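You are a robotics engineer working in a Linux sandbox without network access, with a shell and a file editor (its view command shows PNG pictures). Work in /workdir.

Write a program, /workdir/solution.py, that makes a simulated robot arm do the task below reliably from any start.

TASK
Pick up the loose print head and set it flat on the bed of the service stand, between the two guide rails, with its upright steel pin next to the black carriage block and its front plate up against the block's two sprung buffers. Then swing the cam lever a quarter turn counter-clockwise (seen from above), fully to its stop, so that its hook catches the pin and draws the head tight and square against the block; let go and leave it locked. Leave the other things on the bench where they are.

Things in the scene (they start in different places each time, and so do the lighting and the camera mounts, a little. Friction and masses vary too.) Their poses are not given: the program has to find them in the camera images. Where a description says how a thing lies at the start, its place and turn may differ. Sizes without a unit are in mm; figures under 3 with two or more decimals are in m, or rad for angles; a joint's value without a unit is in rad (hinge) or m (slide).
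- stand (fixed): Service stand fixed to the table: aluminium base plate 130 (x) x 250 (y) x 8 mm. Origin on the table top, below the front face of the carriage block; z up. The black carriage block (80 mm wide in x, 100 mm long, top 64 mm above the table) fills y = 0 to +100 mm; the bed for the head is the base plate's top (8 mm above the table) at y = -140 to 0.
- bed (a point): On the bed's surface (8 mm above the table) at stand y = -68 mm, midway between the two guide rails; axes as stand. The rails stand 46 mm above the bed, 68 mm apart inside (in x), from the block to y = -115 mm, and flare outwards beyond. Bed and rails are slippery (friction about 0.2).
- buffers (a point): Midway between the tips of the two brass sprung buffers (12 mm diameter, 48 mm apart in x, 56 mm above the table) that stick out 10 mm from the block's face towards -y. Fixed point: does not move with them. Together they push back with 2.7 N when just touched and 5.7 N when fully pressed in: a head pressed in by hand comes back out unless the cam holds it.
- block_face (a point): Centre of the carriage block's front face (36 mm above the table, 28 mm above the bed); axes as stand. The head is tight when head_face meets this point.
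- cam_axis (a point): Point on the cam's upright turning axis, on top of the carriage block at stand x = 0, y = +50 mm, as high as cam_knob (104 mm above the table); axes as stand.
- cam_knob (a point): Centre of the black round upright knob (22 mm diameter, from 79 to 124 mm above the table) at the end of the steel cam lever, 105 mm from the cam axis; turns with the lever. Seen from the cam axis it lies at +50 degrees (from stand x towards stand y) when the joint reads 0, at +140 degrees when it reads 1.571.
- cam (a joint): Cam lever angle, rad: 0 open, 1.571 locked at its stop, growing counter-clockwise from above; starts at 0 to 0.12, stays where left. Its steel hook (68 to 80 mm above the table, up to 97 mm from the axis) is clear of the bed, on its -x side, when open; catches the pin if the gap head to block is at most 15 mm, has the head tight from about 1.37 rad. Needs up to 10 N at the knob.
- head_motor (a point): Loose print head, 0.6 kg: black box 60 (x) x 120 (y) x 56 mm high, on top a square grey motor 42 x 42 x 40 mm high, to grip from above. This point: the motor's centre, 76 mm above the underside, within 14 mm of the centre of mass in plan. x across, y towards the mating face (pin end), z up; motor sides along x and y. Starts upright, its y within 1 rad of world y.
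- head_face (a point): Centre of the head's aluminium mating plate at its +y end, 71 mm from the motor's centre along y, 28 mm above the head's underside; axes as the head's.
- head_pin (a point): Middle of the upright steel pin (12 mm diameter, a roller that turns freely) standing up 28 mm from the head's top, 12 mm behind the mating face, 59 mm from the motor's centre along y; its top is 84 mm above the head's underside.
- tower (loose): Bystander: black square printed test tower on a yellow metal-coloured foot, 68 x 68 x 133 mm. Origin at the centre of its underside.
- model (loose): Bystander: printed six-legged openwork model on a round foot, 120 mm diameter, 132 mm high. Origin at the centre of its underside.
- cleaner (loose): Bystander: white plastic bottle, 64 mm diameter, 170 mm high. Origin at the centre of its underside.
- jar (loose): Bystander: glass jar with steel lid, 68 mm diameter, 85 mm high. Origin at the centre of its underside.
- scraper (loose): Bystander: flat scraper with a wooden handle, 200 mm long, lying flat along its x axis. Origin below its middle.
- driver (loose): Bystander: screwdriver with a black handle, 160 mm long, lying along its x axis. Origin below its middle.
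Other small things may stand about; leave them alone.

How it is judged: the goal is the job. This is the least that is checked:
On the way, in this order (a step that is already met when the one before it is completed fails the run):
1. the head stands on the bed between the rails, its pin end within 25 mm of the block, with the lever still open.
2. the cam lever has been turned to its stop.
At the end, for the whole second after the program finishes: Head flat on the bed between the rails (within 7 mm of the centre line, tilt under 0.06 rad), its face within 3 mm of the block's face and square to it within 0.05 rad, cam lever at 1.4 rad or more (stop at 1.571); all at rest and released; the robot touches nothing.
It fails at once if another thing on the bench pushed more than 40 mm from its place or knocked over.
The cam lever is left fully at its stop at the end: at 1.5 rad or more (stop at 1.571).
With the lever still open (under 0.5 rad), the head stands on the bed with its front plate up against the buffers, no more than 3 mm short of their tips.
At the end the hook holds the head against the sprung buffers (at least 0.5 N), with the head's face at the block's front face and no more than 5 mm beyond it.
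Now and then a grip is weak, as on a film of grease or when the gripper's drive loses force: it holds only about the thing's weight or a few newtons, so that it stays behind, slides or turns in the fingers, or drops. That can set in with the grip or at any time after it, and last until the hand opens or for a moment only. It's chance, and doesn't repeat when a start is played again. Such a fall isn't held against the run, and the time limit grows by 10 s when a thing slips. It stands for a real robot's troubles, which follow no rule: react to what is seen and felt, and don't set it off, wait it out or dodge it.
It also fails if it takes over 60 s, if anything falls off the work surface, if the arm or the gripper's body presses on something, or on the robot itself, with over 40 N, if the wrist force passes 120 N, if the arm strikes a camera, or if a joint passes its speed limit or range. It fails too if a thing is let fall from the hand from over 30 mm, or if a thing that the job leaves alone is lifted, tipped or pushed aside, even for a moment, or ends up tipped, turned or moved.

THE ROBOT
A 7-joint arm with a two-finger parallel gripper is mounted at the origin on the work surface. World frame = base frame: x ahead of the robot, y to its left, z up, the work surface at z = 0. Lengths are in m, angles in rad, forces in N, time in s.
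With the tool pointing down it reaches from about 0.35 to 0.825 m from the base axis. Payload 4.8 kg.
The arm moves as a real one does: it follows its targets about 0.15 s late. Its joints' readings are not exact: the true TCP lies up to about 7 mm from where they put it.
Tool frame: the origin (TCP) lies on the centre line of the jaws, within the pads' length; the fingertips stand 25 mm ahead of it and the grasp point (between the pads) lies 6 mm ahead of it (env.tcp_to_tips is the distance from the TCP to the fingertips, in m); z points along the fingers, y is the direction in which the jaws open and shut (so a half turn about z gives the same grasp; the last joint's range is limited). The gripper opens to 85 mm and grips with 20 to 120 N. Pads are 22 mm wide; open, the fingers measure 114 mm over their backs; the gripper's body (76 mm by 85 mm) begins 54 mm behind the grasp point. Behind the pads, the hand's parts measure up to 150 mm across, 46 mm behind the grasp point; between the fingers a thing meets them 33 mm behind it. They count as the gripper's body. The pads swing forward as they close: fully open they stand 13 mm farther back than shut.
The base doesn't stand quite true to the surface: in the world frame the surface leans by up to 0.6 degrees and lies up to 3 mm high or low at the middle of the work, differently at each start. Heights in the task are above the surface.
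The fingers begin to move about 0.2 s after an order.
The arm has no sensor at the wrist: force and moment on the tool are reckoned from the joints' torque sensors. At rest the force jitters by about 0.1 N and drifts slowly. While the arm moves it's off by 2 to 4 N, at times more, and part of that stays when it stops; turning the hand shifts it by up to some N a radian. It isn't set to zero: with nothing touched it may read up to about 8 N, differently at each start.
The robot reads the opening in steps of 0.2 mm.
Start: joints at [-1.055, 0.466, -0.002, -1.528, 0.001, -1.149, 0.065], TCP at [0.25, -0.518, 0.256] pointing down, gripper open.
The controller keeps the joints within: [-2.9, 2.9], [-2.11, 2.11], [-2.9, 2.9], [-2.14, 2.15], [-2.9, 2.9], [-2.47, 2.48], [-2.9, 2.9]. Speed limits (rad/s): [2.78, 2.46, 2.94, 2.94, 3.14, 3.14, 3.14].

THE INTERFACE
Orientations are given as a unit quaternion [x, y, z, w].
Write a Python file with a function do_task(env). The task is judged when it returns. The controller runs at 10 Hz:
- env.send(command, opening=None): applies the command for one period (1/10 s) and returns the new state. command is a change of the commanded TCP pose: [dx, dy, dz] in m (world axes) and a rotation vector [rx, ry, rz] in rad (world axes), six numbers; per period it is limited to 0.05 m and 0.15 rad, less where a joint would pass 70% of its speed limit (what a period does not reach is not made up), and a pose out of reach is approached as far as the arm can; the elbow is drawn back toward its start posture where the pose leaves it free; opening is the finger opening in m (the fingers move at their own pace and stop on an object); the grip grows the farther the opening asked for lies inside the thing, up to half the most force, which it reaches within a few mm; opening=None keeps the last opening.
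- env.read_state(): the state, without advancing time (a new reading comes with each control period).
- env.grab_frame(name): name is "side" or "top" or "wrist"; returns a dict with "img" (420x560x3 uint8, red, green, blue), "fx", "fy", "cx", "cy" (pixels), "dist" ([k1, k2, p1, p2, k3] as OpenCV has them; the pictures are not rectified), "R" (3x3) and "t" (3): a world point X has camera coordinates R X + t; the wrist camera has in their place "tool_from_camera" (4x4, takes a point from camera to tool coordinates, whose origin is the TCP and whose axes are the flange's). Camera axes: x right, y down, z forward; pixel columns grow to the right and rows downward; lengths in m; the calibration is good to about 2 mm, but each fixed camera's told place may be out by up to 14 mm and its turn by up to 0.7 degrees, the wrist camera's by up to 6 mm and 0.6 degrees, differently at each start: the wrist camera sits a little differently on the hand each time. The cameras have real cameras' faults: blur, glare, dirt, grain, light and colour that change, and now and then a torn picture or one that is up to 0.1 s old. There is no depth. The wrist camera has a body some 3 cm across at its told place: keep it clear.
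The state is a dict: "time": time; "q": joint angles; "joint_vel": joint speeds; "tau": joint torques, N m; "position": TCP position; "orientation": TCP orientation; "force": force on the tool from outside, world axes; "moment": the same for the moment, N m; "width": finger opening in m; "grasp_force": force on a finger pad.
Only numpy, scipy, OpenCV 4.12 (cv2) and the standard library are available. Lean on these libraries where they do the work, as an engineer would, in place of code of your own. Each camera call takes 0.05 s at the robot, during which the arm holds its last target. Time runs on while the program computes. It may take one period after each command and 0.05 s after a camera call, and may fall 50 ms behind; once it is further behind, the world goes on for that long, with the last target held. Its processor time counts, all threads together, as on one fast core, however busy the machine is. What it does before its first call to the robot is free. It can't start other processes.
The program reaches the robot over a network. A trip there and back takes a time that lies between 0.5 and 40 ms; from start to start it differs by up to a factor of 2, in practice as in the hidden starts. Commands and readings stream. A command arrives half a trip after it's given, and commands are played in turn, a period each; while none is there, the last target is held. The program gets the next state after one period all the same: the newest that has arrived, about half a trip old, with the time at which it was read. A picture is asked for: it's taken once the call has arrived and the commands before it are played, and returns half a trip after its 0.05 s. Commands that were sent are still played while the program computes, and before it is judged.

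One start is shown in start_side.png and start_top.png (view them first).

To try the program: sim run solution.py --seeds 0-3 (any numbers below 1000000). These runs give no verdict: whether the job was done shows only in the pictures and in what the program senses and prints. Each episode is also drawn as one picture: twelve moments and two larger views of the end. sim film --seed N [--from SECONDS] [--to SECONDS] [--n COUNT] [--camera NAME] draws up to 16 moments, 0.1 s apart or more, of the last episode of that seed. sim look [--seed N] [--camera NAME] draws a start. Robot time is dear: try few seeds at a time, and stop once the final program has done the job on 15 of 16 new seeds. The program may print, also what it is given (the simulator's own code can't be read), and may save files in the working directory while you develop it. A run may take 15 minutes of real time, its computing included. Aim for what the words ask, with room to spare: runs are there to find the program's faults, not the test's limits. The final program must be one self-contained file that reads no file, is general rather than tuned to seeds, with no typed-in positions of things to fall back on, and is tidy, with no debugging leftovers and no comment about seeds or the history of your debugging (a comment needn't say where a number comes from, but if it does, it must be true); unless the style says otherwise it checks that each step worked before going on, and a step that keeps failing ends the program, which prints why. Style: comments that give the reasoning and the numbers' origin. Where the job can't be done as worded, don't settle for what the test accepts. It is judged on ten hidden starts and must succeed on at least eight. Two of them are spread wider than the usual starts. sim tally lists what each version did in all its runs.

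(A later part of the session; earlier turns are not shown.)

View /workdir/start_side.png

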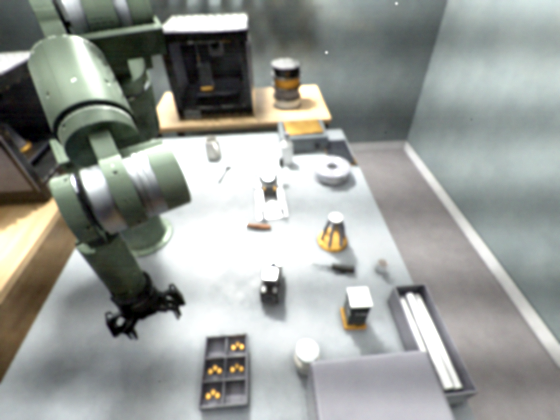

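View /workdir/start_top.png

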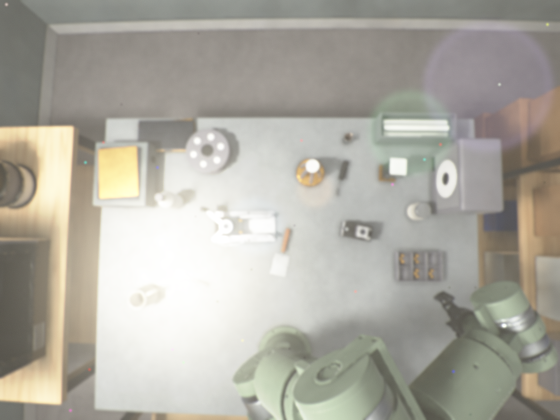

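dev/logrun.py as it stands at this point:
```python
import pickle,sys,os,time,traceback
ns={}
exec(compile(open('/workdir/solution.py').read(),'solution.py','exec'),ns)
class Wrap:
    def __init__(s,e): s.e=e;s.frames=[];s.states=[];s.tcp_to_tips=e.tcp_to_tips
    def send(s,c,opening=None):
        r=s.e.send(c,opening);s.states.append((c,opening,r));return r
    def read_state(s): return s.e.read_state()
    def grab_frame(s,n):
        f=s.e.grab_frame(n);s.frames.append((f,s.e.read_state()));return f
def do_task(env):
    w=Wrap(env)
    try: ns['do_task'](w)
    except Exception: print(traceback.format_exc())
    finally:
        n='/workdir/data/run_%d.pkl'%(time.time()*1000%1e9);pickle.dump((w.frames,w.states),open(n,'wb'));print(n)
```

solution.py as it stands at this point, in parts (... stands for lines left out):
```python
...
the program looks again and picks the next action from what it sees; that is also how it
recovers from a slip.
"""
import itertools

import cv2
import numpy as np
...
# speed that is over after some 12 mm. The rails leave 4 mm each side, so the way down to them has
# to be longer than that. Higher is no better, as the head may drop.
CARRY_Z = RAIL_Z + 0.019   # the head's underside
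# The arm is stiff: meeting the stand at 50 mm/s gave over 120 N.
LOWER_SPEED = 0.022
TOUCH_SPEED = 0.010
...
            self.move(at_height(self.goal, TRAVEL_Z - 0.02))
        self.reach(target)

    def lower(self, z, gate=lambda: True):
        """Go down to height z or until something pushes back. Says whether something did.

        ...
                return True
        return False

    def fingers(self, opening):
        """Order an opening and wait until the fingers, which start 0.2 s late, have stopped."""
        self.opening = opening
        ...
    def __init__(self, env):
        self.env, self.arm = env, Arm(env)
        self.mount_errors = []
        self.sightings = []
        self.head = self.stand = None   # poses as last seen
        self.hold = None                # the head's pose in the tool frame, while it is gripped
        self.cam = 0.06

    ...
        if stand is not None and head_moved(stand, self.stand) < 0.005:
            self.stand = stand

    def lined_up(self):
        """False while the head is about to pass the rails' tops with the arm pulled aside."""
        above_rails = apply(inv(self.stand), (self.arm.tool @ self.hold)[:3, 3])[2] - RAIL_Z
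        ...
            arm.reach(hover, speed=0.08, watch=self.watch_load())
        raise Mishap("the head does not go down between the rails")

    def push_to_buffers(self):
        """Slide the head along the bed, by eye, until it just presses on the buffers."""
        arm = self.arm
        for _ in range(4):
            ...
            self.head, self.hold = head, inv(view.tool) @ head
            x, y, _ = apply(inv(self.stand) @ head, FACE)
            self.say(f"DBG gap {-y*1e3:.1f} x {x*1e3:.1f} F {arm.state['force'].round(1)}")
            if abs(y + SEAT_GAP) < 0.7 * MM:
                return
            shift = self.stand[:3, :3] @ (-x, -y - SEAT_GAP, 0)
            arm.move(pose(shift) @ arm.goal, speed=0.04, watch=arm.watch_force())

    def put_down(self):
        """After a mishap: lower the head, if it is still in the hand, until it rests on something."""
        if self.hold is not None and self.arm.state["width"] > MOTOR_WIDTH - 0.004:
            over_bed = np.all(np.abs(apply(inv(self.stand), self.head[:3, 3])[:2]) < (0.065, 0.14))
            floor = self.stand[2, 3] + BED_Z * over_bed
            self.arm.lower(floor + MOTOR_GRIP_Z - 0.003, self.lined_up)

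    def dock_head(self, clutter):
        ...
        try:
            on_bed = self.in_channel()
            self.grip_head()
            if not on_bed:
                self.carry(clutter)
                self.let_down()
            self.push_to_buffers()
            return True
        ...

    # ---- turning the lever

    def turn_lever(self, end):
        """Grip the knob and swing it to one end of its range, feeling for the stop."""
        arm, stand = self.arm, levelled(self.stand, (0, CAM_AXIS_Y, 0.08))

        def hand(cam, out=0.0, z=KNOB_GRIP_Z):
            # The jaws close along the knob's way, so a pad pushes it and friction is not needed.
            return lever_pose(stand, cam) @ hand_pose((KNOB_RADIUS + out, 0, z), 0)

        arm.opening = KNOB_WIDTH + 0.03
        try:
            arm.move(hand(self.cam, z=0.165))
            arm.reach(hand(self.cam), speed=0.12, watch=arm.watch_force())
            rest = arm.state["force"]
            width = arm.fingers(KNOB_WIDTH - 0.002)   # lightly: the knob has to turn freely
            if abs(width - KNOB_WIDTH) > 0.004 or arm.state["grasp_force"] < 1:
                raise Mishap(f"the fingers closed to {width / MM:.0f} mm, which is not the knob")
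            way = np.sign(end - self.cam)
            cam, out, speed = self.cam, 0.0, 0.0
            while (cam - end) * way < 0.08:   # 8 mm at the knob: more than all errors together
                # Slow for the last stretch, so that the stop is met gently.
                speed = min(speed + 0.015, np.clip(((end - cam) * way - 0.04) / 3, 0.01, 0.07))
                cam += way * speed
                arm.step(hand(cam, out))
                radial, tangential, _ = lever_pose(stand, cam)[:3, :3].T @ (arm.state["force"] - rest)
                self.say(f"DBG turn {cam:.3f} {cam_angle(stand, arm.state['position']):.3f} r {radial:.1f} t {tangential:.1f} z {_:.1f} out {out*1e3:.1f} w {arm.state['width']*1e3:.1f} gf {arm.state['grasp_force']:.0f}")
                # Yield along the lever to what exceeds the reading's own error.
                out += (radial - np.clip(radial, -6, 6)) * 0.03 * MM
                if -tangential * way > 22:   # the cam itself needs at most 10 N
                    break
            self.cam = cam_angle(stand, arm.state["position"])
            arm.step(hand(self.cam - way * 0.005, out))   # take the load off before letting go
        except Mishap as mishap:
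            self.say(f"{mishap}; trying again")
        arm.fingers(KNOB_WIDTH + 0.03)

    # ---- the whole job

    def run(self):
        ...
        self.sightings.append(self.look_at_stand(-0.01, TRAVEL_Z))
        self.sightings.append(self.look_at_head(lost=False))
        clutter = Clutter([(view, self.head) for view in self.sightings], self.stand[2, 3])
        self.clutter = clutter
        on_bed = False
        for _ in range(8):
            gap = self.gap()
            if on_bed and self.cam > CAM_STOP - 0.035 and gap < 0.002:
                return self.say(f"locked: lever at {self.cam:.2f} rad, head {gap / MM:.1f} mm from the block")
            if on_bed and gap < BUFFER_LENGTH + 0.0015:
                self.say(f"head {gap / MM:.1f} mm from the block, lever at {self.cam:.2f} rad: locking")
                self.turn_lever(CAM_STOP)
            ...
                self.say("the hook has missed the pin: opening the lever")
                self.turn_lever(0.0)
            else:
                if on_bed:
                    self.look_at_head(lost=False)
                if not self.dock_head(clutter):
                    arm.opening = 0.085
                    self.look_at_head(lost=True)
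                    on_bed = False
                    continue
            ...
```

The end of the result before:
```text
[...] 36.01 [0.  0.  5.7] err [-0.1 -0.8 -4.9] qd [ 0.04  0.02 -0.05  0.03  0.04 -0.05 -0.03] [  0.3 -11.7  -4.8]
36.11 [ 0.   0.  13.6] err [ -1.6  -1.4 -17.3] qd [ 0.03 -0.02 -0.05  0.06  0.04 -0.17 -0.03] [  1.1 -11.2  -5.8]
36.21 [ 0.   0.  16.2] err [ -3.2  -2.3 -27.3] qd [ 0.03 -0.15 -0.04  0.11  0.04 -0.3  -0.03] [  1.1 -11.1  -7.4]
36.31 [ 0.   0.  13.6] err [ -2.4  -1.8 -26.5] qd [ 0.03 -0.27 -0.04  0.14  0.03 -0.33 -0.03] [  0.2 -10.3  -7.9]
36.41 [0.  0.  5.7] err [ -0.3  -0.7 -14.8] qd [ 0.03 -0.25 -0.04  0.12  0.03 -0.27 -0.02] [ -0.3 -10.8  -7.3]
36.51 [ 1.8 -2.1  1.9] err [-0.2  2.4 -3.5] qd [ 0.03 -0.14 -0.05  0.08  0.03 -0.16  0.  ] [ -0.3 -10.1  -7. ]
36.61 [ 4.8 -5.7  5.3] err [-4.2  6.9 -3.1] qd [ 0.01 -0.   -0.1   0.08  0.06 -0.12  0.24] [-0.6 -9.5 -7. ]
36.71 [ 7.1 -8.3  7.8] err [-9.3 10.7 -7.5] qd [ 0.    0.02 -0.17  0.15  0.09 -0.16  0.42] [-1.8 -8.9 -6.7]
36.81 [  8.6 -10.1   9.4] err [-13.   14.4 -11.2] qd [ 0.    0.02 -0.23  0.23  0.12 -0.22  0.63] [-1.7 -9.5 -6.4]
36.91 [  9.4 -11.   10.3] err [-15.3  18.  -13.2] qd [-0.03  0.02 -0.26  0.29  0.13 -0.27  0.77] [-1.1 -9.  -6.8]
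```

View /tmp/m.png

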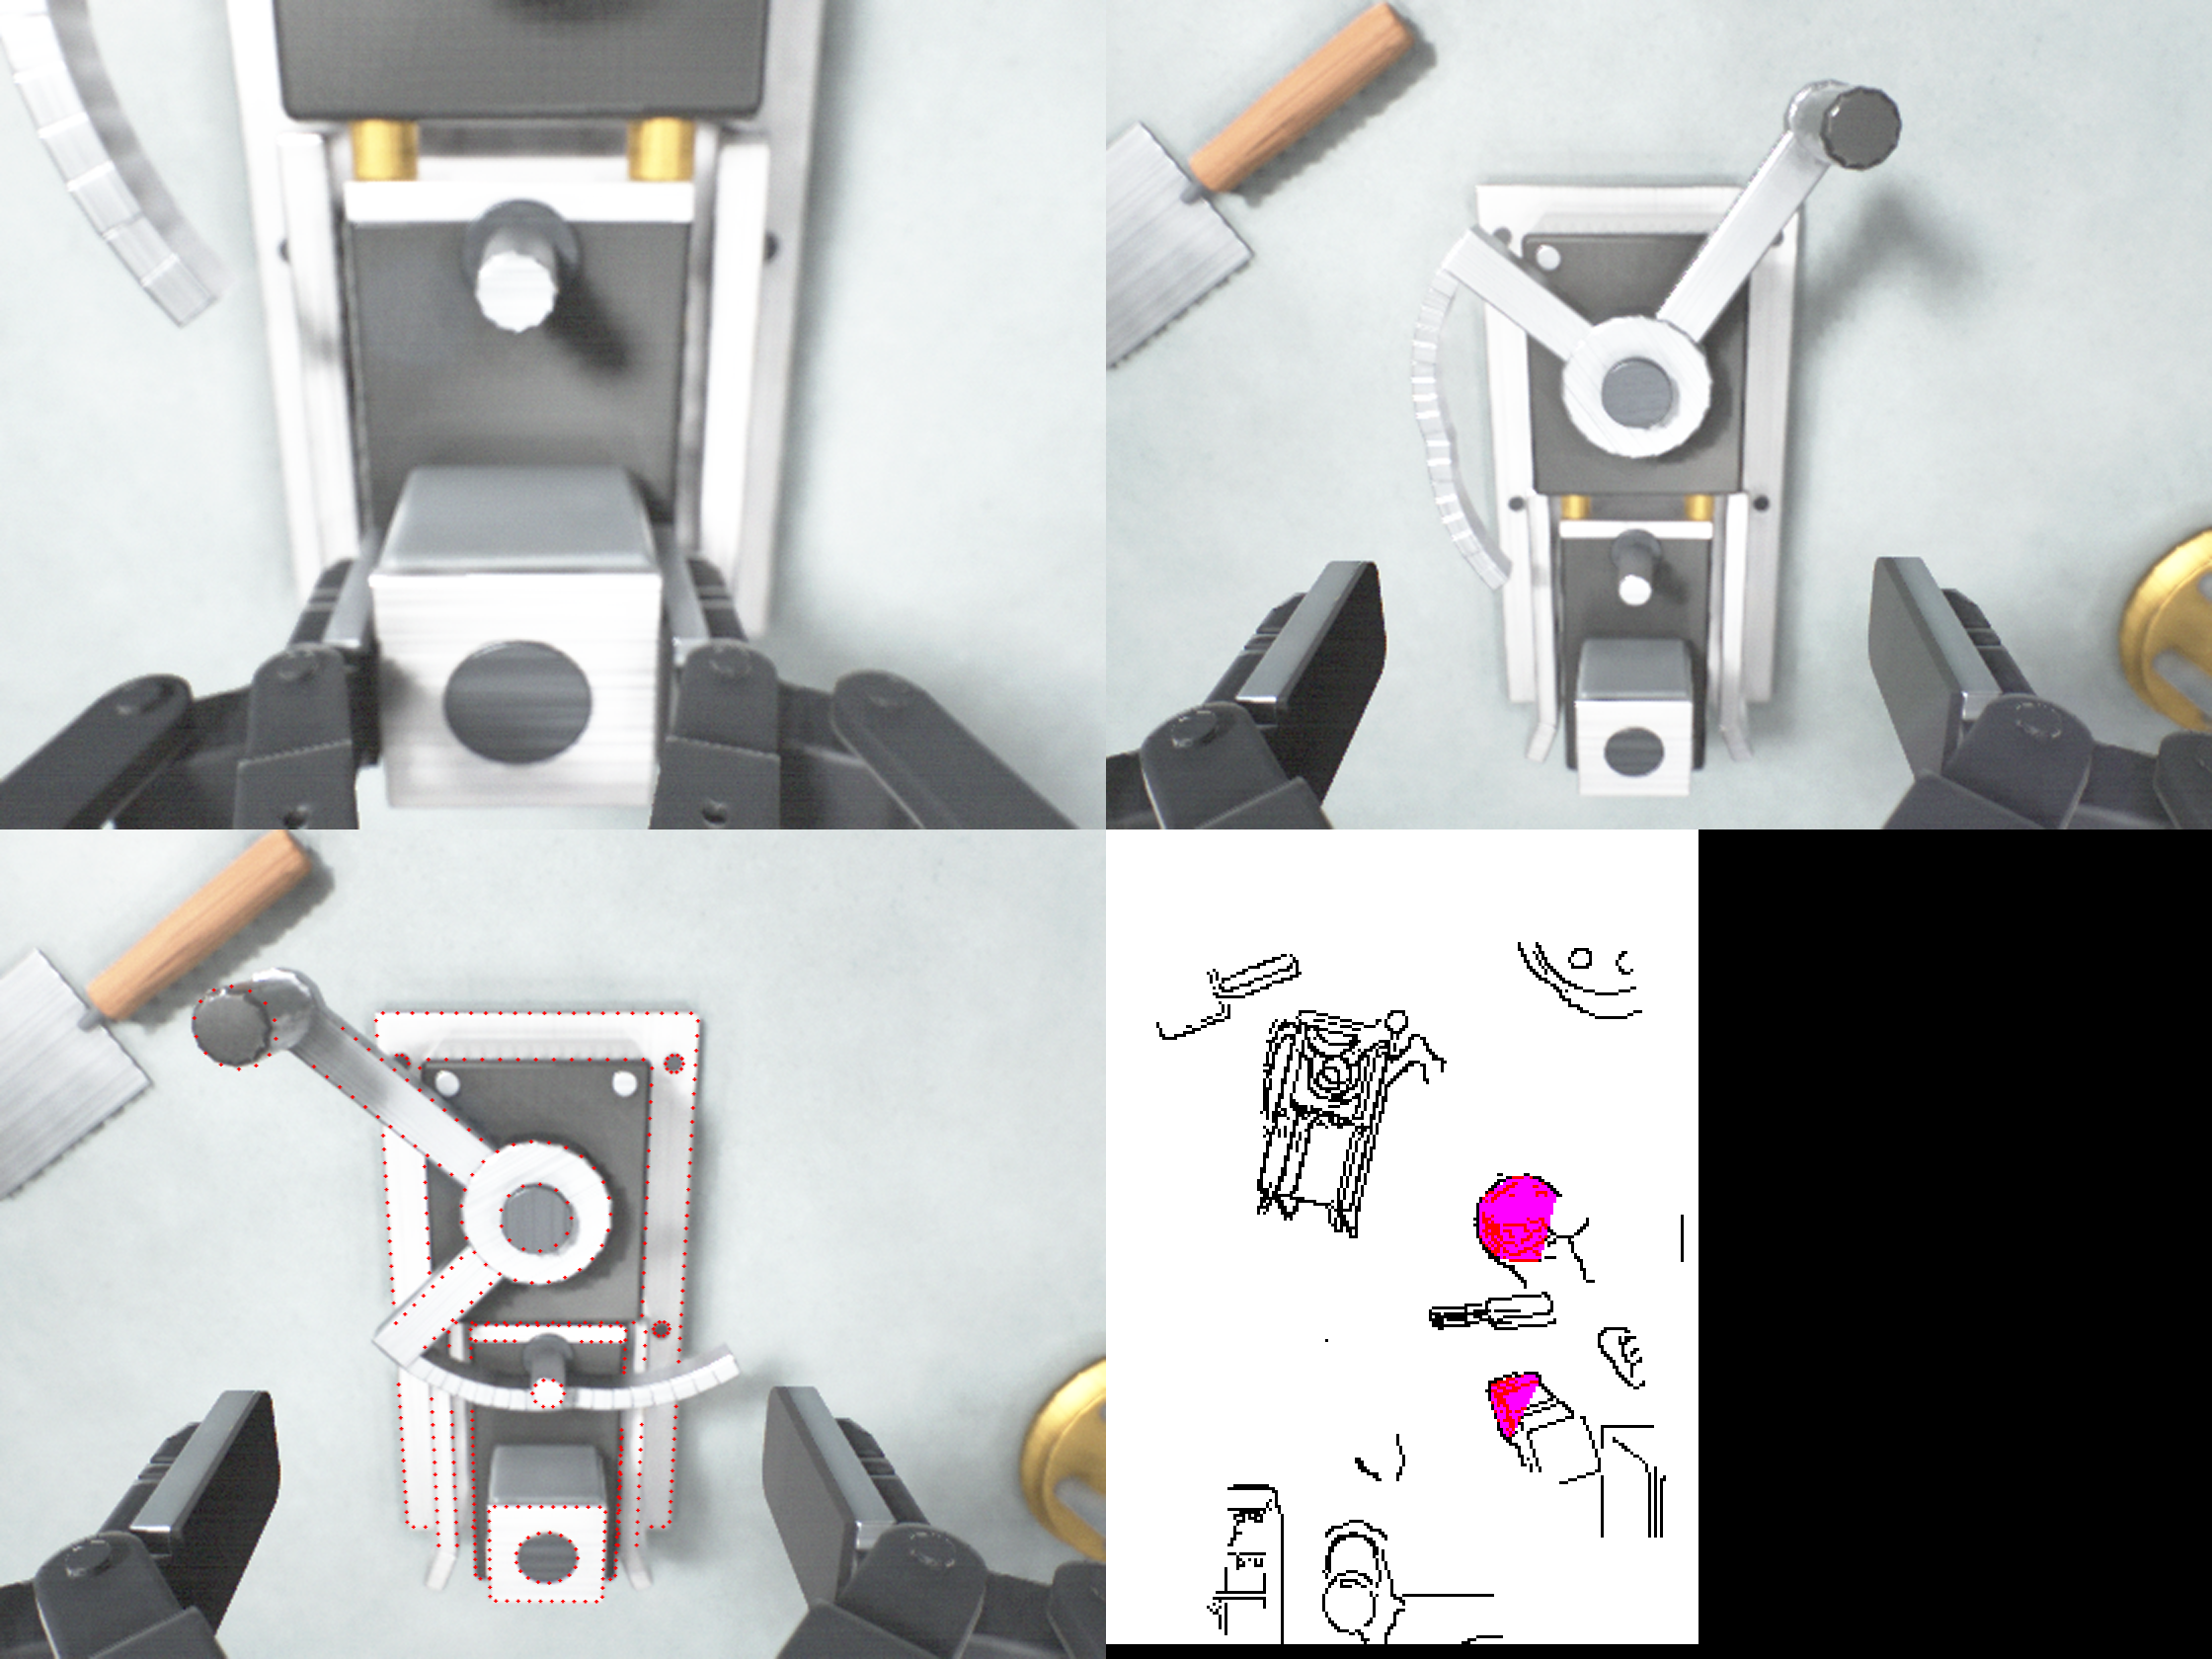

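```bash
cd /workdir; python3 - <<'E'
s=open('solution.py').read()
def rep(a,b):
    global s
    assert s.count(a)==1,(s.count(a),a)
    s=s.replace(a,b)
def block(a,b,new):
    global s
    i=s.index(a);j=s.index(b,i);s=s[:i]+new+s[j:]
block("# The arm is stiff","HOVER_GAP",'''# The arm is stiff (some 30 N/mm downwards) and goes on for about 0.2 s after a touch is felt.
CLEAR_SPEED = 0.022   # going down where nothing can be in the way
WARY_SPEED = 0.011    # where something might be: about 60 N
TOUCH_SPEED = 0.005   # to set the head on the bed
SKIM = 0.003          # the head's height over the bed while it is slid up to the buffers
''')
block("    def lower(self, z","    def fingers(self",'''    def lower(self, z, pace):
        """Go down at the speed pace() gives, to height z or until something pushes back.

        Says whether something did.
        """
        rest = self.state["force"][2]
        while self.goal[2, 3] > z + 1e-6:
            self.step(at_height(self.goal, max(z, self.goal[2, 3] - pace() * PERIOD)))
            if self.state["force"][2] - rest > 7:   # motion alone changes the reading by up to 4 N
                self.step(at_height(self.goal, self.tool[2, 3] + 0.001))   # take the load off again
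                return True
        return False

''')
block("    def lined_up(self)","    def push_to_buffers",'''    def pace_past_rails(self):
        """The speed down to the bed: wary at the rails' tops, and a crawl there if pulled aside."""
        above_rails = apply(inv(self.stand), (self.arm.goal @ self.hold)[:3, 3])[2] - RAIL_Z
        aside = difference(self.arm.goal, self.arm.tool)[0] @ self.stand[:3, 0]
        self.trace.append(round(aside * 1e3, 1)) # DBG
        if -0.003 < above_rails < 0.004:
            return WARY_SPEED if abs(aside) < 0.002 else 0.002
        return CLEAR_SPEED if above_rails > BED_Z + SKIM + 0.002 - RAIL_Z else WARY_SPEED

    def let_down(self):
        """Lower the head between the rails to just over the bed."""
        arm = self.arm
        for _ in range(3):
            self.sight_stand()
            self.check_hold()
            hover = self.hand_for(self.docked(HOVER_GAP, CARRY_Z - BED_Z))
            skim = self.hand_for(self.docked(HOVER_GAP, SKIM))[2, 3]
            arm.move(hover, speed=0.05)
            self.trace = [] # DBG
            touched = arm.lower(skim, self.pace_past_rails)
            self.say(f"DBG down {touched} {[float(a) for a in self.trace]}")
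            self.head = arm.tool @ self.hold
            if not touched or arm.tool[2, 3] < skim + 0.003:
                return
            self.check_hold()
            self.say("the head touched too early; lifting it and lining up again")
            arm.reach(hover, speed=0.08, watch=self.watch_load())
        raise Mishap("the head does not go down between the rails")

''')
rep('''        """Slide the head along the bed, by eye, until it just presses on the buffers."""''','''        """Bring the head forward, by eye, until it just presses on the buffers, and set it down."""''')
rep('''            if abs(y + SEAT_GAP) < 0.7 * MM:
                return
''','''            if abs(y + SEAT_GAP) < 0.7 * MM:
                break
''')
rep('''speed=0.04, watch=arm.watch_force())
''','''speed=0.04, watch=arm.watch_force())
        # With a weak grip the touch may not be felt, so the depth is bounded too.
        bed = self.hand_for(self.docked(SEAT_GAP))[2, 3]
        felt = arm.lower(bed - 0.004, lambda: TOUCH_SPEED)
        self.say(f"DBG touch {felt} {(arm.tool[2,3]-bed)*1e3:.1f} F {arm.state['force'].round(1)}")
''')
rep("self.arm.lower(floor + MOTOR_GRIP_Z - 0.003, self.lined_up)","self.arm.lower(floor + MOTOR_GRIP_Z - 0.003, lambda: WARY_SPEED)")
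rep('''            if not on_bed:
                self.carry(clutter)
''','''            if on_bed:
                self.arm.move(pose((0, 0, SKIM)) @ self.arm.goal)
            else:
                self.carry(clutter)
''')
block("    def turn_lever","    # ---- the whole job",'''    def turn_lever(self, end):
        """Take the knob between the pads and swing it to one end of its range, feeling for the stop."""
        arm, stand = self.arm, levelled(self.stand, (0, CAM_AXIS_Y, 0.08))

        def hand(cam, z=KNOB_GRIP_Z):
            # The jaws close along the knob's way, so that a pad pushes it.
            return lever_pose(stand, cam) @ hand_pose((KNOB_RADIUS, 0, z), 0)

        arm.opening = KNOB_WIDTH + 0.03
        try:
            arm.move(hand(self.cam, z=0.165))
            arm.reach(hand(self.cam), speed=0.12, watch=arm.watch_force())
        except Mishap as mishap:
            return self.say(f"{mishap}; looking again")
        rest = arm.state["force"]
        # 2 mm of play on each side: clamped, the knob would fight the stiff arm over every
        # millimetre by which its circle is off.
        arm.fingers(KNOB_WIDTH + 0.004)
        way = np.sign(end - self.cam)
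        cam, rate = self.cam, 0.0
        while (left := (end - cam) * way) > -0.1:   # 10 mm at the knob: more than play and errors
            rate = min(rate + 0.015, np.clip(left / 3, 0.01, 0.07))   # per period; the stop is met at 10 mm/s
            cam += way * rate
            arm.step(hand(cam))
            resistance = -way * (arm.state["force"] - rest) @ lever_pose(stand, cam)[:3, 1]
            self.trace.append((lever_pose(stand, cam)[:3, :3].T @ (arm.state["force"] - rest)).round(0).tolist()) # DBG
            if resistance > (16 if left < 0.08 else 30):   # the cam itself needs at most 10 N
                break
        self.cam = np.clip(cam_angle(stand, arm.state["position"]), 0, CAM_STOP)
        self.say(f"DBG turn {cam:.3f} {cam_angle(stand, arm.state['position']):.3f} {resistance:.1f} {self.trace[-30::3]}")
        arm.opening = KNOB_WIDTH + 0.03
        arm.step(hand(cam_angle(stand, arm.state["position"])))   # take back the lead over the arm
        arm.fingers(arm.opening)

''')
rep("        self.sightings = []\n","        self.sightings = []\n        self.trace = [] # DBG\n")
rep("        self.clutter = clutter\n","")
rep("and gap < 0.002:","and gap < 0.004:")
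rep("gap < BUFFER_LENGTH + 0.0015","gap < BUFFER_LENGTH + 0.0022")
rep("import itertools\n","import itertools\n")
open('solution.py','w').write(s)
E
sed -i 's/^ns={}/import numpy; numpy.set_printoptions(suppress=True)\nns={}/' dev/logrun.py
sim run dev/logrun.py --seeds 1-3
```

```text
seed 1: ran (40.71 s, 2.34 s of it while the program computed)
  peaks (forces smoothed over 0.04 s; joint_speed as a share of its limit): {'wrist_N': 53.01, 'joint_speed': 0.4}
  printed:
      3.9 s  DBG spot q=0.82 1.00 [ 448.2 -178.8    1.1] 0.215
      3.9 s  DBG spot q=0.30 0.09 [783.9  50.3   0. ] 0.111
      6.8 s  DBG spot q=0.91 0.98 [558.4 189.7  -5.2] 0.234
      6.8 s  DBG mount [[-3.3, -2.9, -2.3], [-3.4, -2.9, -2.5], [-3.5, -2.9, -2.5]]
      9.4 s  DBG stand q=0.82 [558.7 190.   -4.6] [-0.007  0.003  0.232]
      9.7 s  DBG stand q=0.83 [558.9 190.1  -4. ] [-0.007  0.002  0.232]
     11.7 s  DBG head q=0.96 [ 447.5 -178.5   -1.5] [-0.002  0.003  0.214]
     11.9 s  DBG head q=0.96 [ 447.5 -178.3   -1.2] [-0.001  0.003  0.213]
     14.5 s  DBG in hand q=0.84 [ 446.8 -178.    -1.8] [0.001 0.002 0.215]
     14.7 s  DBG in hand q=0.84 [ 446.8 -178.    -1.8] [-0.     0.002  0.215]
     14.7 s  DBG hold [-0.2  0.8 -1.5] w 41.4 gf 59
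     15.1 s  DBG chk q=0.82 moved 0.3 gf 61 w 41.4 F [-5.3  4.1 -8.9]
     15.6 s  DBG chk q=0.77 moved 0.5 gf 61 w 41.4 F [-4.6  4.2 -9.7]
     15.8 s  DBG chk q=0.83 moved 0.6 gf 61 w 41.4 F [-4.8  4.8 -9.6]
     15.8 s  DBG route [[0.447, -0.178, 0.215], [0.554, -0.107, 0.221], [0.608, -0.055, 0.227], [0.609, -0.02, 0.232]] [0.02 0.16 0.2  0.   0.   0.   0.   0.   0.   0.04 0.11]
     16.2 s  DBG chk q=0.82 moved 0.6 gf 61 w 41.4 F [-6.7  3.3 -7.3]
     16.7 s  DBG chk q=0.77 moved 0.5 gf 61 w 41.4 F [-6.4  4.1 -6.7]
     17.2 s  DBG chk q=0.79 moved 0.5 gf 61 w 41.4 F [-5.4  5.  -6.5]
     17.6 s  DBG chk q=0.75 moved 0.6 gf 61 w 41.4 F [-4.1  4.5 -7.7]
     18.4 s  DBG chk q=0.70 moved 0.6 gf 61 w 41.4 F [-4.3  3.2 -7.3]
     18.9 s  DBG chk q=0.75 moved 1.2 gf 61 w 41.4 F [-3.9  3.5 -7.8]
     19.5 s  DBG rails q=0.95 [558.8 190.6  -4.3] [-0.007  0.002  0.23 ]
     19.7 s  DBG rails q=0.97 [558.8 190.4  -4.3] [-0.007  0.002  0.23 ]
     19.8 s  DBG chk q=0.74 moved 0.7 gf 61 w 41.4 F [-3.7  2.7 -7.8]
     23.1 s  DBG down False [-0.1, -0.1, 1.0, 1.6, 1.3, 1.0, 0.6, 0.0, -0.2, -0.3, 0.0, 0.3, 0.2, 0.2, 0.1, 0.2, 0.1, 0.0, -0.0, -0.0, -0.0, 0.1, 0.1, 0.0, 0.0, 0.0, 0.0, 0.0, 0.0, 0.1, 0.1, 0.1]
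     23.4 s  DBG rails q=0.75 [558.8 190.7  -3.6] [-0.007  0.002  0.23 ]
     23.6 s  DBG rails q=0.73 [558.8 190.8  -3.6] [-0.007  0.002  0.229]
     23.6 s  DBG slide q=0.76 [578.7 103.    8.1] [0.001 0.008 0.231]
     23.8 s  DBG slide q=0.77 [578.7 103.    8.1] [0.001 0.008 0.232]
     23.8 s  DBG gap 19.5 x -0.4 F [-4.   5.2 -5.2]
     24.6 s  DBG rails q=0.78 [558.7 190.7  -3.4] [-0.007  0.002  0.229]
     24.7 s  DBG rails q=0.77 [558.7 190.8  -3.4] [-0.007  0.002  0.229]
     24.8 s  DBG slide q=0.77 [576.5 112.4   8.2] [-0.003  0.011  0.23 ]
     24.9 s  DBG slide q=0.78 [576.7 112.    8. ] [-0.006  0.01   0.232]
     24.9 s  DBG gap 9.8 x -0.1 F [-4.3  1.4 -7. ]
     25.8 s  DBG touch True 1.4 F [-5.  13.1 47.9]
     28.2 s  DBG stand q=0.84 [558.8 189.4  -4.7] [-0.005  0.002  0.232]
     28.4 s  DBG stand q=0.83 [559.4 189.6  -4.3] [-0.005  0.001  0.232]
     28.4 s  DBG cam 0.034 q=0.81
     28.4 s  DBG bed q=0.97 [579.7 110.    3.9] [-0.005  0.001  0.227]
     28.7 s  DBG cam 0.040 q=0.81
     28.7 s  DBG bed q=0.97 [579.1 110.    3.9] [-0.005  0.001  0.227]
     28.7 s  head 11.1 mm from the block, lever at 0.04 rad: locking
     35.2 s  DBG turn 1.635 1.585 18.6 [[-2.0, -2.0, 0.0], [-2.0, 0.0, -0.0], [-1.0, 1.0, 2.0], [-0.0, 2.0, 2.0], [0.0, 2.0, 2.0], [0.0, 0.0, 1.0], [2.0, 4.0, -1.0], [4.0, 5.0, 2.0], [3.0, 6.0, 2.0], [-4.0, -7.0, -9.0]]
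     38.3 s  DBG stand q=0.86 [558.6 189.2  -5.2] [-0.005  0.002  0.232]
     38.5 s  DBG stand q=0.88 [558.7 189.1  -5.1] [-0.006  0.002  0.232]
     38.6 s  DBG cam 1.573 q=0.81
     38.6 s  DBG bed q=0.85 [578.8 119.9   3.3] [-0.006  0.002  0.226]
     39.0 s  DBG cam 1.572 q=0.80
     39.0 s  DBG bed q=0.84 [579.  119.9   3.3] [-0.006  0.002  0.226]
     39.0 s  locked: lever at 1.57 rad, head 1.2 mm from the block
    /workdir/data/run_224530945.pkl
seed 2: ran (47.57 s, 2.12 s of it while the program computed)
  peaks (forces smoothed over 0.04 s; joint_speed as a share of its limit): {'wrist_N': 27.93, 'joint_speed': 0.41}
  printed:
      3.9 s  DBG spot q=0.98 1.00 [ 638.6 -251.9   -2.2] -0.798
      3.9 s  DBG spot q=0.45 0.14 [513.5  30.1  -0.5] 0.078
      6.8 s  DBG spot q=0.89 1.00 [504.6   3.7  -8.1] 0.167
      6.8 s  DBG mount [[-5.3, 1.9, -0.7], [-5.4, 1.8, -0.3], [-5.5, 1.9, -0.4]]
      9.5 s  DBG stand q=0.88 [505.3   4.5  -4.9] [-0.001 -0.011  0.167]
      9.7 s  DBG stand q=0.88 [506.2   4.7  -4.3] [-0.001 -0.012  0.165]
     11.8 s  DBG head q=0.98 [ 636.6 -251.5   -3.4] [ 0.002 -0.009 -0.794]
     12.0 s  DBG head q=0.98 [ 636.4 -251.6   -3.5] [ 0.    -0.006 -0.795]
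     14.3 s  DBG in hand q=0.89 [ 637.  -252.    -3.6] [ 0.002 -0.007 -0.791]
     14.4 s  DBG in hand q=0.94 [ 636.7 -252.    -3.7] [ 0.001 -0.006 -0.795]
     14.4 s  DBG hold [ 0.5  0.2 -1.1] w 41.4 gf 31
     14.9 s  DBG chk q=0.89 moved 9.8 gf 23 w 41.6 F [-0.4  0.2 -8.7]
     14.9 s  DBG chk q=0.31 moved 6.0 gf 30 w 41.4 F [-2.3  1.8 -9.1]
     14.9 s  the head slipped in the fingers; setting it down to try again
     17.6 s  DBG head q=0.99 [ 637.2 -251.8   -3.4] [ 0.003 -0.006 -0.8  ]
     17.8 s  DBG head q=0.99 [ 637.1 -251.9   -3.5] [ 0.002 -0.006 -0.8  ]
     19.5 s  DBG head q=1.00 [ 636.8 -251.4   -3.7] [ 0.004 -0.008 -0.8  ]
     19.6 s  DBG head q=1.00 [ 636.8 -251.4   -3.7] [ 0.004 -0.007 -0.799]
     21.7 s  DBG in hand q=0.90 [ 637.1 -252.    -3.4] [ 0.003 -0.008 -0.797]
     21.9 s  DBG in hand q=0.87 [ 637.1 -252.    -3.5] [ 0.003 -0.007 -0.797]
     21.9 s  DBG hold [ 0.4  0.3 -0.7] w 41.4 gf 62
     22.4 s  DBG chk q=0.85 moved 0.2 gf 62 w 41.4 F [ -1.7   1.8 -14.6]
     22.8 s  DBG chk q=0.78 moved 0.4 gf 62 w 41.4 F [ -1.6   1.2 -13.5]
     23.1 s  DBG chk q=0.78 moved 0.4 gf 62 w 41.4 F [ -1.4   1.2 -12.8]
     23.1 s  DBG route [[0.637, -0.252, -0.797], [0.64, -0.255, -0.69], [0.608, -0.241, -0.369], [0.541, -0.208, 0.166]] [0.   0.   0.02 0.   0.   0.   0.   0.02 0.11 0.22 0.29]
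     23.6 s  DBG chk q=0.78 moved 0.3 gf 62 w 41.4 F [ -2.9   1.  -10.3]
     24.0 s  DBG chk q=0.88 moved 0.1 gf 62 w 41.4 F [ -0.3   1.3 -11.8]
     24.5 s  DBG chk q=0.86 moved 0.2 gf 62 w 41.4 F [ -1.3   0.4 -12.7]
     24.9 s  DBG chk q=0.85 moved 0.1 gf 62 w 41.4 F [ -1.3  -0.5 -12. ]
     25.6 s  DBG chk q=0.86 moved 0.1 gf 62 w 41.4 F [ -2.9  -1.8 -12. ]
     26.1 s  DBG chk q=0.84 moved 0.2 gf 62 w 41.4 F [ -1.8  -0.1 -12.3]
     27.0 s  DBG rails q=0.91 [506.5   5.2  -4.7] [-0.001 -0.011  0.165]
     27.2 s  DBG rails q=0.89 [505.8   5.2  -5. ] [-0.001 -0.011  0.165]
     27.2 s  DBG chk q=0.83 moved 0.2 gf 62 w 41.4 F [ -4.2  -1.3 -12.7]
     30.5 s  DBG down False [-0.5, -0.1, -0.3, -0.2, 0.1, 0.4, 0.7, 1.2, 1.6, 1.6, 1.5, 1.5, 1.5, 1.4, 1.4, 1.7, 1.3, 0.3, 0.0, 0.1, 0.2, 0.2, 0.2, 0.2, 0.1, 0.1, 0.1, 0.1, 0.1, 0.1, 0.1, 0.1]
     30.9 s  DBG rails q=0.62 [505.    5.2  -4.5] [-0.001 -0.011  0.165]
     31.1 s  DBG rails q=0.62 [505.    5.2  -4.5] [-0.001 -0.011  0.165]
     31.1 s  DBG slide q=0.76 [518.7 -84.3   6.6] [0.004 0.    0.168]
     31.3 s  DBG slide q=0.76 [518.7 -84.4   6.6] [ 0.004 -0.     0.168]
     31.3 s  DBG gap 20.0 x -0.8 F [ -2.9  -0.3 -10.8]
     32.1 s  DBG rails q=0.70 [504.7   5.2  -4.3] [-0.001 -0.01   0.165]
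     32.3 s  DBG rails q=0.70 [504.5   5.3  -4.2] [-0.001 -0.01   0.165]
     32.4 s  DBG slide q=0.80 [519.6 -74.5   6.8] [-0.003 -0.009  0.164]
     32.5 s  DBG slide q=0.78 [519.6 -74.3   6.8] [-0.003 -0.009  0.164]
     32.5 s  DBG gap 10.0 x 2.0 F [ -2.1  -2.7 -12.1]
     33.2 s  DBG touch True 1.2 F [-7.6  2.4 22.8]
     35.5 s  DBG stand q=0.93 [505.3   5.   -3.9] [ 0.003 -0.012  0.165]
     35.6 s  DBG stand q=0.92 [505.3   5.1  -3.9] [ 0.002 -0.011  0.167]
     35.7 s  DBG cam 0.057 q=0.69
     35.7 s  DBG bed q=0.94 [519.4 -75.    4. ] [ 0.003 -0.011  0.158]
     36.0 s  DBG cam 0.057 q=0.72
     36.0 s  DBG bed q=0.94 [519.  -75.5   4. ] [ 0.003 -0.011  0.158]
     36.0 s  head 10.5 mm from the block, lever at 0.06 rad: locking
     42.3 s  DBG turn 1.628 1.609 20.7 [[-1.0, -3.0, -1.0], [-1.0, -2.0, -2.0], [1.0, -1.0, -1.0], [-0.0, -2.0, -0.0], [2.0, -1.0, -1.0], [3.0, -4.0, -4.0], [4.0, -4.0, -2.0], [1.0, -0.0, -1.0], [-0.0, 0.0, -1.0], [-1.0, -11.0, 11.0]]
     45.5 s  DBG stand q=0.94 [504.5   4.6  -4.6] [ 0.002 -0.009  0.167]
     45.7 s  DBG stand q=0.91 [504.7   4.6  -4.6] [ 0.002 -0.01   0.166]
     45.8 s  DBG cam 1.571 q=0.89
     45.8 s  DBG bed q=0.85 [520.  -65.7   3.3] [ 0.002 -0.01   0.161]
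     46.1 s  DBG cam 1.570 q=0.81
     46.1 s  DBG bed q=0.83 [520.1 -65.6   3.3] [ 0.002 -0.01   0.161]
     46.1 s  locked: lever at 1.57 rad, head 0.8 mm from the block
    /workdir/data/run_224551609.pkl
seed 3: ran (42.13 s, 1.97 s of it while the program computed)
  peaks (forces smoothed over 0.04 s; joint_speed as a share of its limit): {'wrist_N': 39.1, 'joint_speed': 0.42}
  printed:
      3.9 s  DBG spot q=0.96 1.00 [ 431.9 -238.2   -5.2] -0.802
      3.9 s  DBG spot q=0.70 0.14 [661.2  21.6   0.5] 0.224
      6.8 s  DBG spot q=0.88 0.91 [668.5  21.6  -8. ] 0.228
      6.8 s  DBG mount [[-0.6, 1.2, -3.8], [-0.7, 1.3, -3.8], [-0.7, 1.3, -3.8]]
      9.3 s  DBG stand q=0.83 [669.1  23.4  -5.9] [-0.008 -0.006  0.228]
      9.5 s  DBG stand q=0.83 [668.8  23.4  -6.3] [-0.008 -0.006  0.229]
     11.6 s  DBG head q=0.95 [ 432.6 -237.1   -6.4] [ 0.006 -0.005 -0.801]
     11.7 s  DBG head q=0.93 [ 432.6 -237.4   -6.5] [ 0.005 -0.005 -0.801]
     14.4 s  DBG in hand q=0.86 [ 433.4 -237.1   -7.1] [ 0.01  -0.006 -0.801]
     14.6 s  DBG in hand q=0.90 [ 433.5 -237.    -7.1] [ 0.011 -0.006 -0.802]
     14.6 s  DBG hold [ 0.2  0.9 -1.4] w 41.4 gf 63
     15.0 s  DBG chk q=0.88 moved 0.2 gf 61 w 41.4 F [-2.3 -0.2 -9.5]
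     15.5 s  DBG chk q=0.86 moved 0.7 gf 61 w 41.4 F [-0.4 -0.8 -8.4]
     15.7 s  DBG chk q=0.86 moved 0.8 gf 61 w 41.4 F [ 1.  -0.6 -7.8]
     15.7 s  DBG route [[0.433, -0.237, -0.801], [0.475, -0.256, -0.229], [0.569, -0.239, 0.114], [0.717, -0.186, 0.228]] [0.   0.   0.   0.   0.   0.   0.   0.09 0.4  0.62 0.58]
     16.2 s  DBG chk q=0.86 moved 0.8 gf 61 w 41.4 F [-0.2 -0.3 -6.7]
     16.7 s  DBG chk q=0.81 moved 0.7 gf 61 w 41.4 F [-3.2 -0.3 -7.2]
     17.1 s  DBG chk q=0.83 moved 0.8 gf 61 w 41.4 F [-1.9 -0.6 -5.8]
     17.6 s  DBG chk q=0.83 moved 0.8 gf 61 w 41.4 F [-1.5 -1.4 -6.2]
     18.0 s  DBG chk q=0.80 moved 0.8 gf 61 w 41.4 F [-1.9 -3.  -6.1]
     18.5 s  DBG chk q=0.78 moved 0.8 gf 61 w 41.4 F [-0.1 -3.9 -6.3]
     19.0 s  DBG chk q=0.76 moved 0.6 gf 61 w 41.4 F [-1.  -2.2 -6.4]
     19.6 s  DBG chk q=0.76 moved 0.6 gf 61 w 41.4 F [ 0.2 -4.3 -7.1]
     20.1 s  DBG chk q=0.75 moved 0.8 gf 61 w 41.4 F [-0.7 -2.3 -6.6]
     20.8 s  DBG rails q=0.85 [669.4  24.1  -5.9] [-0.008 -0.006  0.225]
     20.9 s  DBG rails q=0.84 [669.5  24.6  -6. ] [-0.008 -0.006  0.226]
     21.0 s  DBG chk q=0.78 moved 0.7 gf 61 w 41.4 F [-0.5 -2.2 -7.2]
     24.5 s  DBG down False [-1.6, -1.6, -1.2, -0.4, -0.1, -0.0, 0.2, 0.7, 1.3, 1.7, 1.9, 2.1, 2.1, 0.9, 0.3, 0.4, 0.4, 0.4, 0.2, -0.0, -0.1, -0.0, 0.0, 0.1, 0.1, 0.1, 0.0, 0.0, 0.1, 0.1, 0.1, 0.0, 0.1, 0.0]
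     24.8 s  DBG rails q=0.68 [670.1  24.6  -5.6] [-0.008 -0.005  0.221]
     25.0 s  DBG rails q=0.63 [670.   24.6  -5.6] [-0.008 -0.005  0.221]
     25.1 s  DBG slide q=0.80 [688.  -63.    6.6] [0.008 0.006 0.227]
     25.2 s  DBG slide q=0.82 [687.9 -63.    6.6] [0.008 0.006 0.227]
     25.2 s  DBG gap 19.4 x -1.6 F [-0.3 -0.9 -4.6]
     26.0 s  DBG rails q=0.63 [669.6  24.6  -5. ] [-0.008 -0.005  0.223]
     26.1 s  DBG rails q=0.63 [669.6  24.6  -5. ] [-0.008 -0.005  0.223]
     26.2 s  DBG slide q=0.72 [689.  -54.3   5.4] [-0.003 -0.002  0.227]
     26.4 s  DBG slide q=0.67 [688.6 -54.3   5.3] [-0.003 -0.     0.226]
     26.4 s  DBG gap 10.6 x 1.3 F [ 1.7 -7.3  4.4]
     26.9 s  DBG rails q=0.71 [669.6  24.8  -4.9] [-0.008 -0.004  0.224]
     27.1 s  DBG rails q=0.73 [669.6  24.7  -4.8] [-0.008 -0.004  0.223]
     27.1 s  DBG slide q=0.91 [685.1 -53.    5.6] [-0.001  0.007  0.228]
     27.3 s  DBG slide q=0.90 [685.  -53.    5.6] [-0.002  0.007  0.227]
     27.3 s  DBG gap 8.7 x -1.9 F [ 3.3 -6.5 -0.1]
     28.3 s  DBG touch True 2.0 F [-6.  -0.2 32.4]
     30.6 s  DBG stand q=0.90 [668.7  22.6  -6.3] [-0.007 -0.005  0.228]
     30.7 s  DBG stand q=0.88 [668.3  22.5  -6.6] [-0.005 -0.003  0.227]
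     30.8 s  DBG cam 0.104 q=0.72
     30.8 s  DBG bed q=0.97 [687.3 -57.2   2.1] [-0.006 -0.004  0.23 ]
     31.1 s  DBG cam 0.100 q=0.72
     31.1 s  DBG bed q=0.97 [687.6 -57.2   2.1] [-0.006 -0.004  0.23 ]
     31.1 s  head 11.0 mm from the block, lever at 0.10 rad: locking
     36.8 s  DBG turn 1.615 1.584 19.5 [[0.0, -3.0, -2.0], [0.0, -4.0, -2.0], [0.0, -4.0, -2.0], [-0.0, -4.0, -3.0], [-1.0, -3.0, -3.0], [-3.0, -5.0, -4.0], [-5.0, -5.0, -5.0], [-4.0, -2.0, -1.0], [-0.0, -2.0, -2.0], [-8.0, -8.0, -3.0]]
     39.9 s  DBG stand q=0.88 [668.8  23.   -6.4] [-0.004 -0.005  0.23 ]
     40.1 s  DBG stand q=0.87 [668.8  23.   -6.8] [-0.003 -0.005  0.229]
     40.1 s  DBG cam 1.567 q=0.67
     40.1 s  DBG bed q=0.87 [688.3 -47.1   1.7] [-0.004 -0.005  0.223]
     40.4 s  DBG cam 1.567 q=0.70
     40.4 s  DBG bed q=0.85 [688.4 -47.2   1.7] [-0.004 -0.005  0.221]
     40.4 s  locked: lever at 1.57 rad, head 1.8 mm from the block
    /workdir/data/run_224531719.pkl
seed 1 drawn, picture: /workdir/pics/film_11_1.png
seed 2 drawn, picture: /workdir/pics/film_11_2.png
seed 3 drawn, picture: /workdir/pics/film_11_3.png
3 run
```

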